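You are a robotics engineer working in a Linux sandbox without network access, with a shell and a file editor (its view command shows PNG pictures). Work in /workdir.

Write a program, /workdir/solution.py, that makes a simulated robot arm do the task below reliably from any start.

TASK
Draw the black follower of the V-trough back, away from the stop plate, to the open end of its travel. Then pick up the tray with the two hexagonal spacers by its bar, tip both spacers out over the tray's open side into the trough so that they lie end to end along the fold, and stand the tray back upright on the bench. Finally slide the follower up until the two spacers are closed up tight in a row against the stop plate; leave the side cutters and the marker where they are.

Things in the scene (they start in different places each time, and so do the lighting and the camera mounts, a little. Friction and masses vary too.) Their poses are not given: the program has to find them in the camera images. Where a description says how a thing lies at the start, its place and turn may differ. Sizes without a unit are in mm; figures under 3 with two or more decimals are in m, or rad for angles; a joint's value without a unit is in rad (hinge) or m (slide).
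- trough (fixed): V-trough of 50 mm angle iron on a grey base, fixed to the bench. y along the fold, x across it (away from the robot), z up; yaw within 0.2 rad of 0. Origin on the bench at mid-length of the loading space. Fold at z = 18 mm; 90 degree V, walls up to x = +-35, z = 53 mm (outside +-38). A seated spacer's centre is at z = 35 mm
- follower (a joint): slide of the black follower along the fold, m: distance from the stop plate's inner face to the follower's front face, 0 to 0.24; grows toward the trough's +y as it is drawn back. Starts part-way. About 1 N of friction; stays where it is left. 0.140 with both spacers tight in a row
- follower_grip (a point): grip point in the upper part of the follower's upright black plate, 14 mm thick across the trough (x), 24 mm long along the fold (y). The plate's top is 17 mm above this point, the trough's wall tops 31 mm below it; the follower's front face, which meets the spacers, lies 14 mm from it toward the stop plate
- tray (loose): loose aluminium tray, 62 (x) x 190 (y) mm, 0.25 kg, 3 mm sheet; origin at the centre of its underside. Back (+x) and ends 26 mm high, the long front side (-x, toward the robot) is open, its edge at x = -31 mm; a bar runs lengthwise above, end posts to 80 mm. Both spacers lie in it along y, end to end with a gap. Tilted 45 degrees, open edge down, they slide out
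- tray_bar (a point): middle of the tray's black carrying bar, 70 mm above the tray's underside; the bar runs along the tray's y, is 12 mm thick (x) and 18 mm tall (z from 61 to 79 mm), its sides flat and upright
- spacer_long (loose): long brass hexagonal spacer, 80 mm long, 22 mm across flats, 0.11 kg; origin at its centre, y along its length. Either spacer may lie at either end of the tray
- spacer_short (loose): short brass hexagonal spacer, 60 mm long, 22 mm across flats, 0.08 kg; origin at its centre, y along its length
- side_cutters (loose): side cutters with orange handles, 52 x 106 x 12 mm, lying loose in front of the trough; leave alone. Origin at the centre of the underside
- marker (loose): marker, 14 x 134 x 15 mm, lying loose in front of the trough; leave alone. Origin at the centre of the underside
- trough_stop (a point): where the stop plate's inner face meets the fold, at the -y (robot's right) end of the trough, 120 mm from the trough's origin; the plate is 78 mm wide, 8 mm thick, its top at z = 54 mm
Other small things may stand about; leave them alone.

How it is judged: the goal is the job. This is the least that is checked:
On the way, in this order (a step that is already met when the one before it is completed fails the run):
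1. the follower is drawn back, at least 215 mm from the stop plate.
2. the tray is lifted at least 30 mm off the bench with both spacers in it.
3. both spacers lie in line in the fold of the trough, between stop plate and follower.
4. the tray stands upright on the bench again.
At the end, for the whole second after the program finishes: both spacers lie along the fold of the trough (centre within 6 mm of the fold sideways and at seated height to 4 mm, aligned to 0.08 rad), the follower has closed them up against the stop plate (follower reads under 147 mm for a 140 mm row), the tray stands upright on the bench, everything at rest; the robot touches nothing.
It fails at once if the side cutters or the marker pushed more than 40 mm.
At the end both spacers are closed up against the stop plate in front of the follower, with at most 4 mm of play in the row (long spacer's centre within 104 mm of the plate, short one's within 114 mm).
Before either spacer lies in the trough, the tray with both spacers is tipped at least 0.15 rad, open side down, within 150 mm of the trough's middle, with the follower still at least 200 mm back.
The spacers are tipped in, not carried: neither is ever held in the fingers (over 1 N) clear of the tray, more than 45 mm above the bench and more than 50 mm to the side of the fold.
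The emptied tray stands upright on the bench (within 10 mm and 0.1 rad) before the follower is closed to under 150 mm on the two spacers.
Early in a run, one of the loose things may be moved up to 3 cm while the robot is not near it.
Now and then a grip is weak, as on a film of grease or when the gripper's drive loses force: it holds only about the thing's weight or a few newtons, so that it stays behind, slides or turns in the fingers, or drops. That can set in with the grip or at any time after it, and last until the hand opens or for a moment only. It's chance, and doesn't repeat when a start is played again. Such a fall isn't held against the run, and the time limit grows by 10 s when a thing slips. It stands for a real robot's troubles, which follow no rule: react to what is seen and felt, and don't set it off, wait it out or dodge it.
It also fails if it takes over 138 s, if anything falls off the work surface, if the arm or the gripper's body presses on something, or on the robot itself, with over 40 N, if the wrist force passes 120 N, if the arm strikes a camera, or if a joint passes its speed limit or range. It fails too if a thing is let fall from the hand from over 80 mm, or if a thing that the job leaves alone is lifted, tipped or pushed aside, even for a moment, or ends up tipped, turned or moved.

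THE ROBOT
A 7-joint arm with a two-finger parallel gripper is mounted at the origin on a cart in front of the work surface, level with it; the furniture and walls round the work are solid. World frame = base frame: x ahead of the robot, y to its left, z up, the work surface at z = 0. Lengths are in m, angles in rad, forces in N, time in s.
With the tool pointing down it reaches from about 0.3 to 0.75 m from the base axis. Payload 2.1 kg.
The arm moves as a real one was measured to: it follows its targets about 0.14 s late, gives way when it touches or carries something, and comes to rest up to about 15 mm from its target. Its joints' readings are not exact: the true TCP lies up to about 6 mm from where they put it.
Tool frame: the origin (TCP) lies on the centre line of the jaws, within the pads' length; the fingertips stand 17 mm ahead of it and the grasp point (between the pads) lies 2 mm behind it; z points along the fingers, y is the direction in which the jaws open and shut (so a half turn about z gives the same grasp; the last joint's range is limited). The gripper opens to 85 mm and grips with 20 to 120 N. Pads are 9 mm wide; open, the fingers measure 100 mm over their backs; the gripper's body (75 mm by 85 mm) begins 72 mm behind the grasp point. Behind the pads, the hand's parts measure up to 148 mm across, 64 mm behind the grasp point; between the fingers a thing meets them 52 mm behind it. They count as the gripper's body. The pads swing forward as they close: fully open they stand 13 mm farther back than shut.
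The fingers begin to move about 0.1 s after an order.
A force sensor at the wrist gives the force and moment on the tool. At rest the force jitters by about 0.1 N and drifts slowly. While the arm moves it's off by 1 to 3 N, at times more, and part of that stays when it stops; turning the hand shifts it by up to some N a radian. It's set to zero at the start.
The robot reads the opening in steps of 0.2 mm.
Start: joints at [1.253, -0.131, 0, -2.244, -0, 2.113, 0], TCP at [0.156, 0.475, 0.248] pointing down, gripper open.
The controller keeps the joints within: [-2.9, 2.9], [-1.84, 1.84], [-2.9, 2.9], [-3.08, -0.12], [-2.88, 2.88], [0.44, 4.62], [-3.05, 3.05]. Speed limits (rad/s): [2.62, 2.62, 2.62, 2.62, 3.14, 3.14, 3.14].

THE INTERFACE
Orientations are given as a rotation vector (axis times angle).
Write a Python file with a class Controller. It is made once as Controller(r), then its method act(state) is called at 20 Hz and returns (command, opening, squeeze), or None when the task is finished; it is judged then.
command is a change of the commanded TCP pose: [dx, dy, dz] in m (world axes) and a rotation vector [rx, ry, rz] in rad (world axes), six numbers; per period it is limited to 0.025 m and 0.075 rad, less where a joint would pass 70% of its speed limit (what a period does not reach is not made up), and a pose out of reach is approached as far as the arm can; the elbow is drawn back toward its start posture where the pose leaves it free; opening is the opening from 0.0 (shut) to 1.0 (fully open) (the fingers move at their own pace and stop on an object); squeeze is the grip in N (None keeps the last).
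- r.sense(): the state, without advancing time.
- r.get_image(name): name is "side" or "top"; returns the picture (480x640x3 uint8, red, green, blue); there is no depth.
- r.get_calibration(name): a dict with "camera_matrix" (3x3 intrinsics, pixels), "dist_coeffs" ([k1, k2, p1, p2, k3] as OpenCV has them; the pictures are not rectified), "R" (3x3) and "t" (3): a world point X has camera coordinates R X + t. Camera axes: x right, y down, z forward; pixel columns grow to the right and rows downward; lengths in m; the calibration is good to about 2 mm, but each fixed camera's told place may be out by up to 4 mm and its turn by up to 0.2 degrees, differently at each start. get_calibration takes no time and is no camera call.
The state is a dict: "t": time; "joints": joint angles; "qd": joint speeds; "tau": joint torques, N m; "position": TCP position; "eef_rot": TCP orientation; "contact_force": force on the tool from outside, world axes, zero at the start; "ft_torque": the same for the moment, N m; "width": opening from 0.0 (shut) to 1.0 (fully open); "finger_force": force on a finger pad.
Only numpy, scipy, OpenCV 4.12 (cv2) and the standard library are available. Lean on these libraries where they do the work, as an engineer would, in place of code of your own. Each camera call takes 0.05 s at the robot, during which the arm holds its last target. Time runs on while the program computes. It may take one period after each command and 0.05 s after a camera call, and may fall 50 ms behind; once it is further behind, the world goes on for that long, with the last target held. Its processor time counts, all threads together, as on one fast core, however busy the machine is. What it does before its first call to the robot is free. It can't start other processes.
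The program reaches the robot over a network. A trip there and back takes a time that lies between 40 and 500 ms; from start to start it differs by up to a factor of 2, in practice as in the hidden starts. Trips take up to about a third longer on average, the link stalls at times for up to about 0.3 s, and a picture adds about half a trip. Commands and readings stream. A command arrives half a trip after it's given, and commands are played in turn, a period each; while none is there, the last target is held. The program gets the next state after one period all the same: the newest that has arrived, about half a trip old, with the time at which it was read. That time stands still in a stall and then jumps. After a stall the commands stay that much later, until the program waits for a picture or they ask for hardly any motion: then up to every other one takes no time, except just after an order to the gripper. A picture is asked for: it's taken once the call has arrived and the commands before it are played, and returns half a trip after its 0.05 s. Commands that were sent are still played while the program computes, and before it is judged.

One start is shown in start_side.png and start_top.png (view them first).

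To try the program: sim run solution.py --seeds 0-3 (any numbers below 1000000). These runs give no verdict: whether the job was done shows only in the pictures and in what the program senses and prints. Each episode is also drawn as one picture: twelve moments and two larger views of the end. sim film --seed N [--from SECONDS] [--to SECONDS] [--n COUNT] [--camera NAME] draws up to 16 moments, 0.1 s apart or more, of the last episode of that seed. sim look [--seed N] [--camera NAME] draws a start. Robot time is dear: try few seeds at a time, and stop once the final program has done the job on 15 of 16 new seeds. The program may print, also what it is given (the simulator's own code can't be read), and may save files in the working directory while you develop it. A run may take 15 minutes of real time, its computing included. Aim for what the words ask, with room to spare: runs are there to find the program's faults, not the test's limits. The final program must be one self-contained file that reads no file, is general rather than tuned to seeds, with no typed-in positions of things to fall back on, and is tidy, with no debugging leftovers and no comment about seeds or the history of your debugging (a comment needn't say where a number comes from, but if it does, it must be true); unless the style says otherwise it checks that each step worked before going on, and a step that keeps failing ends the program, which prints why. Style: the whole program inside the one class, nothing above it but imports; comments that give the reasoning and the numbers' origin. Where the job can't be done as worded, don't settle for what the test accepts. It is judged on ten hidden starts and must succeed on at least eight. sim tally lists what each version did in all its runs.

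View /workdir/start_side.png

View /workdir/start_top.png

```bash
cd /workdir; ls -la; sim --help; sim run --help; sim look --help; sim film --help; nproc; python3 -c "import cv2,scipy,numpy;print(cv2.__version__,scipy.__version__,numpy.__version__)"
```

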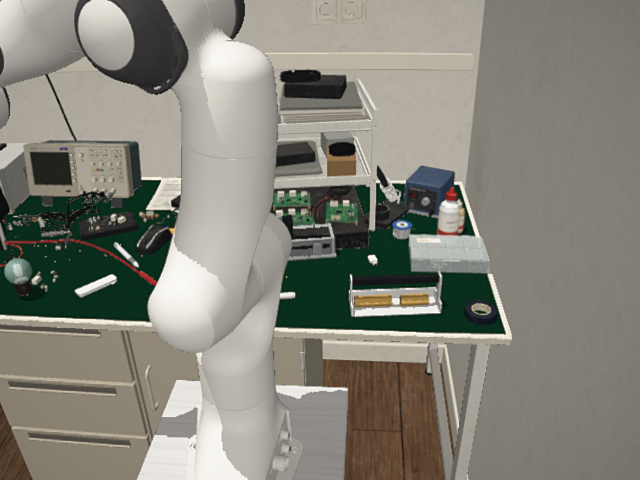

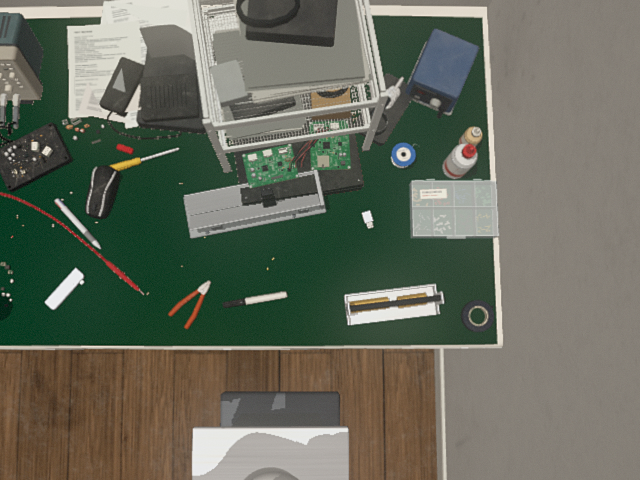

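```text
total 880
drwxr-xr-x  3 agent agent   4096 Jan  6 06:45 .
drwxr-xr-x 23 root  root    4096 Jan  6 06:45 ..
drwxr-xr-x  2 agent agent   4096 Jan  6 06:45 pics
-rw-r--r--  1 agent agent 398618 Jan  1  1970 start_side.png
-rw-r--r--  1 agent agent 486784 Jan  1  1970 start_top.png
usage: sim [-h] {run,look,film,tally} ...

positional arguments:
  {run,look,film,tally}

options:
  -h, --help            show this help message and exit
usage: sim run [-h] [--seeds SEEDS] [--film] program

positional arguments:
  program

options:
  -h, --help     show this help message and exit
  --seeds SEEDS
  --film
usage: sim look [-h] [--seed SEED] [--camera CAMERA]

options:
  -h, --help       show this help message and exit
  --seed SEED
  --camera CAMERA
usage: sim film [-h] [--seed SEED] [--from START] [--to STOP] [--n N]
                [--camera CAMERA]

options:
  -h, --help       show this help message and exit
  --seed SEED
  --from START
  --to STOP
  --n N
  --camera CAMERA
4
4.12.0 1.16.1 2.3.5
```

```bash
cd /workdir; for s in 1 2 3; do sim look --seed $s; done; ls pics; sim tally
```

```bash
cd /workdir; python3 -c "
import cv2
a=cv2.imread('start_top.png');b=cv2.imread('start_side.png')
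cv2.imwrite('/tmp/a.png',np.vstack([cv2.resize(a[140:350,160:480],None,fx=4,fy=4,interpolation=cv2.INTER_CUBIC),cv2.resize(b[200:340,200:520],None,fx=4,fy=4,interpolation=cv2.INTER_CUBIC)])) if (np:=__import__('numpy')) else 0"
```

View /tmp/a.png

```text
picture: /workdir/pics/look_1.png
picture: /workdir/pics/look_2.png
picture: /workdir/pics/look_3.png
look_1.png
look_2.png
look_3.png
no runs yet
```

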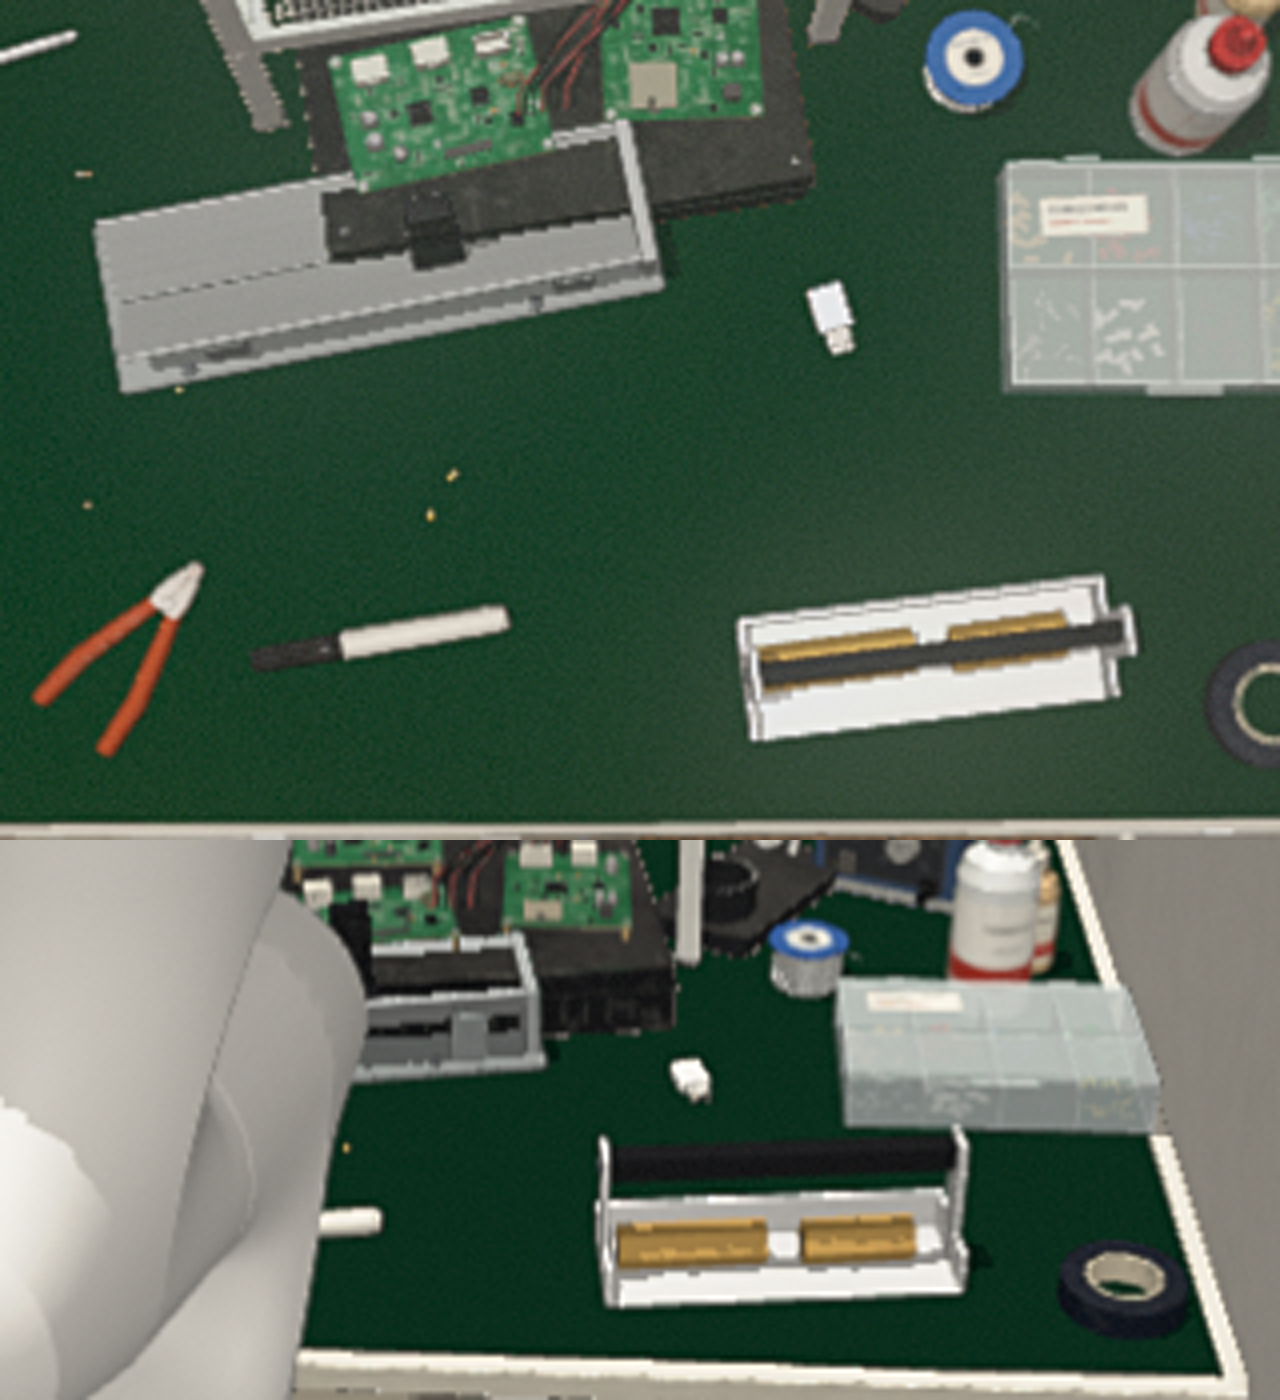

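View /workdir/pics/look_1.png

View /workdir/pics/look_2.png

View /workdir/pics/look_3.png

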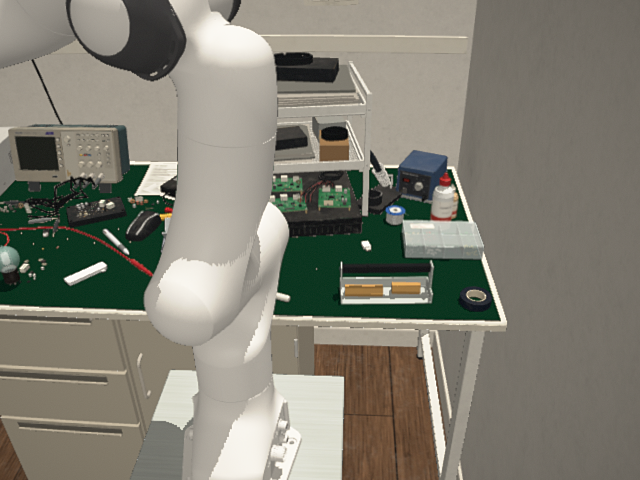

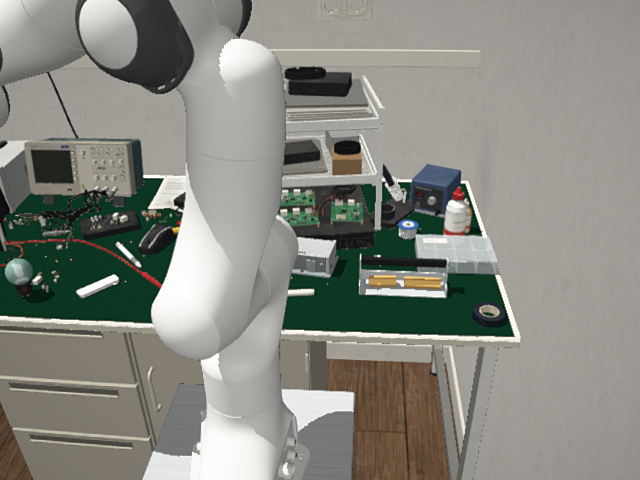

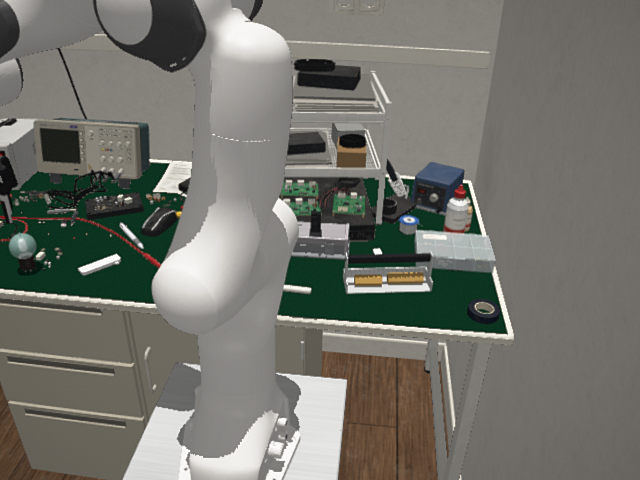

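```bash
cd /workdir; mkdir -p d; for s in 0 1 2 3 4 5 6 7 8 9 10 11; do sim look --seed $s --camera top >/dev/null; ls pics | grep "look_$s[._]"; cp $(ls -t pics/look* | head -1) d/top_$s.png; done
python3 -c "
import cv2,numpy as np
im=[cv2.resize(cv2.imread(f'd/top_{s}.png')[120:370,130:520],None,fx=1.6,fy=1.6,interpolation=cv2.INTER_CUBIC) for s in range(12)]
cv2.imwrite('/tmp/a.png',np.vstack([np.hstack(im[i:i+3]) for i in range(0,12,3)]))"
```

View /tmp/a.png

```text
look_1.png
look_2.png
look_3.png
look_4.png
look_5.png
look_6.png
look_7.png
look_8.png
look_9.png
look_10.png
look_11.png
```

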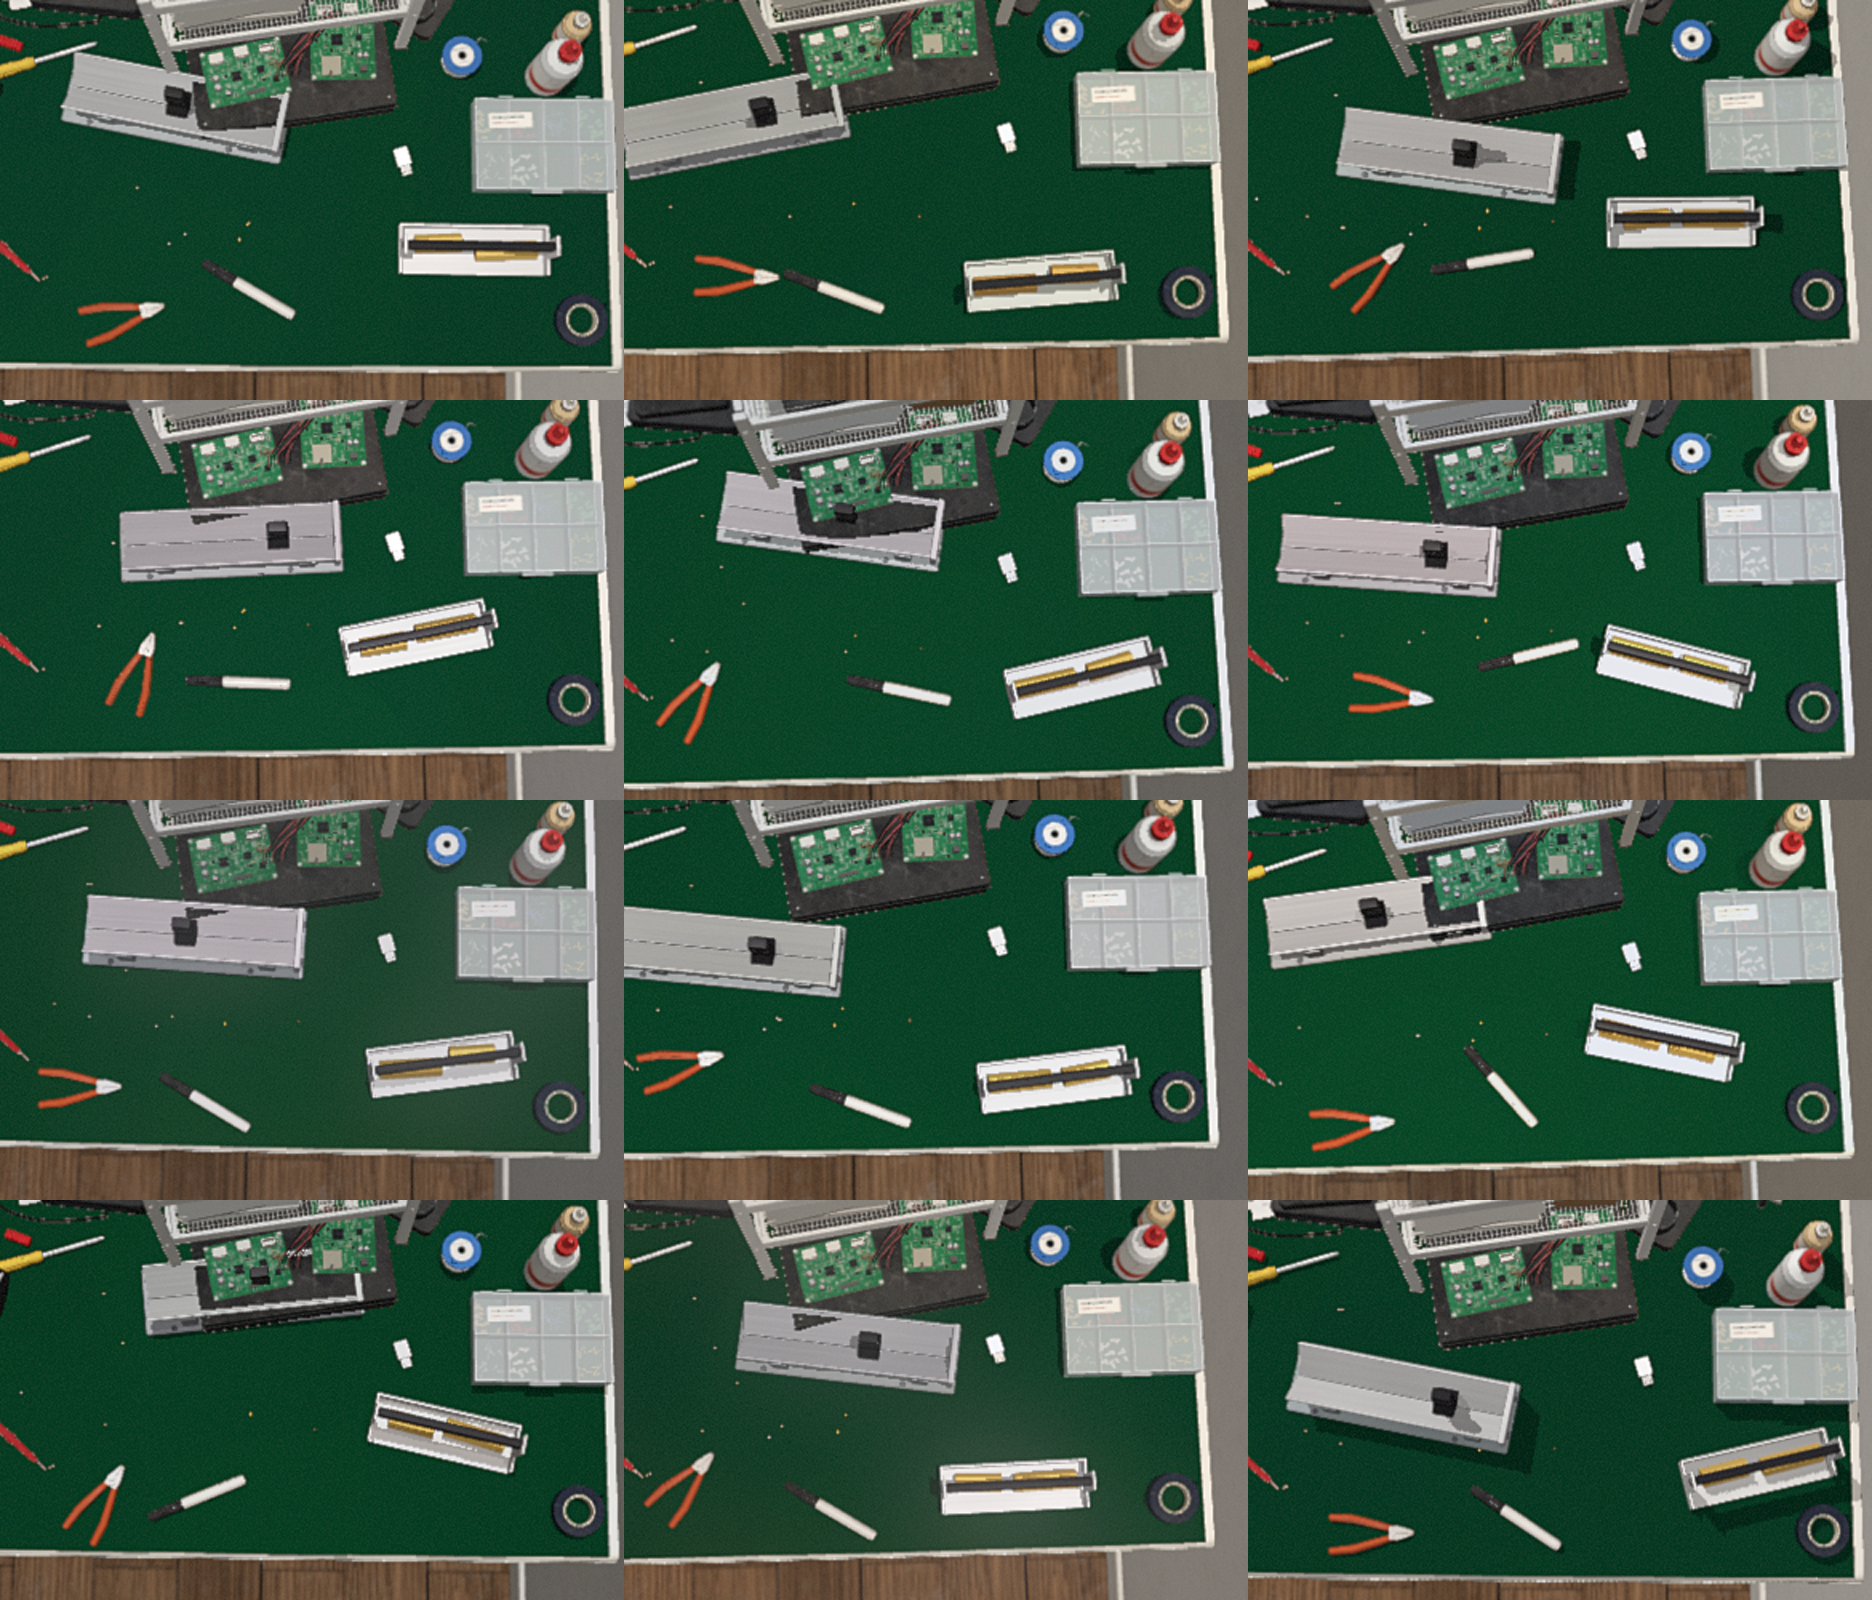

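```bash
cd /workdir; cat > probe.py <<'E'
import numpy as np, cv2, pickle, time, os
class Controller:
    def __init__(s,r):
        s.r=r
    def act(s,st):
        r=s.r
        d={n:(r.get_image(n),r.get_calibration(n)) for n in('top','side')}
        d['st']=st
        k=len([f for f in os.listdir('/workdir/d') if f.endswith('.pkl')])
        pickle.dump(d,open('/workdir/d/p_%d_%d.pkl'%(k,os.getpid()),'wb'))
        print(st, d['top'][1], d['side'][1], r.sense()['t'])
        return None
E
time sim run probe.py --seeds 0-0; ls d pics
```

```text
seed 0: ran (2.7 s)
  peaks (forces smoothed over 0.04 s; joint_speed as a share of its limit): {'wrist_N': 0.05, 'joint_speed': 0.0}
  printed:
    {'t': 0.0, 'joints': array([ 1.25299765e+00, -1.30598240e-01, -1.10515117e-03, -2.24321159e+00,
           -2.26787247e-10,  2.11250848e+00,  4.23810257e-06]), 'qd': array([-0.00209919, -0.00148375, -0.00190685, -0.00026943,  0.0009468 ,
            0.00331959,  0.00083766]), 'tau': array([ 1.08901042e-01, -2.63986754e+01,  8.14239254e-02,  2.31201216e+01,
            6.78982732e-01,  2.40092275e+00, -2.36401213e-02]), 'position': array([0.15679756, 0.47494866, 0.24827491]), 'eef_rot': array([-2.54592583e+00, -1.84052153e+00,  2.66044246e-04]), 'contact_force': array([0., 0., 0.]), 'ft_torque': array([-0.00188733, -0.0012208 , -0.00283885]), 'finger_force': 0.0, 'width': 0.9990632318501169} {'camera_matrix': array([[669.85687612,   0.        , 308.61843401],
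           [  0.        , 669.85687612, 242.36429015],
           [  0.        ,   0.        ,   1.        ]]), 'dist_coeffs': array([-0.06393551,  0.        ,  0.        ,  0.        ,  0.        ]), 'R': array([[ 0.00405814, -0.99998937,  0.0021907 ],
           [-0.99039807, -0.00432192, -0.13817738],
           [ 0.13818538, -0.00160892, -0.99040508]]), 't': array([-0.05571884,  0.53081881,  1.31912342])} {'camera_matrix': array([[590.46994514,   0.        , 315.57078092],
           [  0.        , 590.46994514, 238.99624309],
           [  0.        ,   0.        ,   1.        ]]), 'dist_coeffs': array([-0.08663913,  0.        ,  0.        ,  0.        ,  0.        ]), 'R': array([[ 0.06109329, -0.99797089, -0.01793613],
           [-0.49473539, -0.01466972, -0.86891984],
           [ 0.86689359,  0.06195881, -0.49462775]]), 't': array([-0.11331689,  0.31816201,  0.92810946])} 1.2
1 run
d:
p_0_1185.pkl
top_0.png
top_1.png
top_10.png
top_11.png
top_2.png
top_3.png
top_4.png
top_5.png
top_6.png
top_7.png
top_8.png
top_9.png

pics:
look_1.png
look_10.png
look_11.png
look_12.png
look_13.png
look_14.png
look_15.png
look_2.png
look_3.png
look_4.png
look_5.png
look_6.png
look_7.png
look_8.png
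look_9.png

real	0m16.029s
user	0m0.061s
sys	0m0.016s
```

```bash
cd /workdir; sed -i '/print/d' probe.py; time sim run probe.py --seeds 1-19 | grep -v peaks; ls -tr d/*.pkl
```

```text
seed 1: ran (3.07 s)
seed 2: ran (2.4 s)
seed 3: ran (2.43 s)
seed 4: ran (2.66 s)
seed 5: ran (3.08 s)
seed 6: ran (3.06 s)
seed 7: ran (2.71 s)
seed 8: ran (2.71 s)
seed 9: ran (2.79 s)
seed 10: ran (2.95 s)
seed 11: ran (3.04 s)
seed 12: ran (3.25 s)
seed 13: ran (2.57 s)
seed 14: ran (2.71 s)
seed 15: ran (2.98 s)
seed 16: ran (2.58 s)
seed 17: ran (2.6 s)
seed 18: ran (2.53 s)
seed 19: ran (2.93 s)
19 run
d/p_0_1185.pkl
d/p_1_1219.pkl
d/p_2_1218.pkl
d/p_3_1220.pkl
d/p_4_1216.pkl
d/p_5_1252.pkl
d/p_6_1249.pkl
d/p_7_1258.pkl
d/p_8_1255.pkl
d/p_9_1284.pkl
d/p_10_1281.pkl
d/p_11_1287.pkl
d/p_12_1300.pkl
d/p_13_1308.pkl
d/p_14_1309.pkl
d/p_15_1319.pkl
d/p_16_1332.pkl
d/p_17_1340.pkl
d/p_18_1343.pkl
d/p_19_1356.pkl

real	1m35.455s
user	0m0.055s
sys	0m0.034s
```

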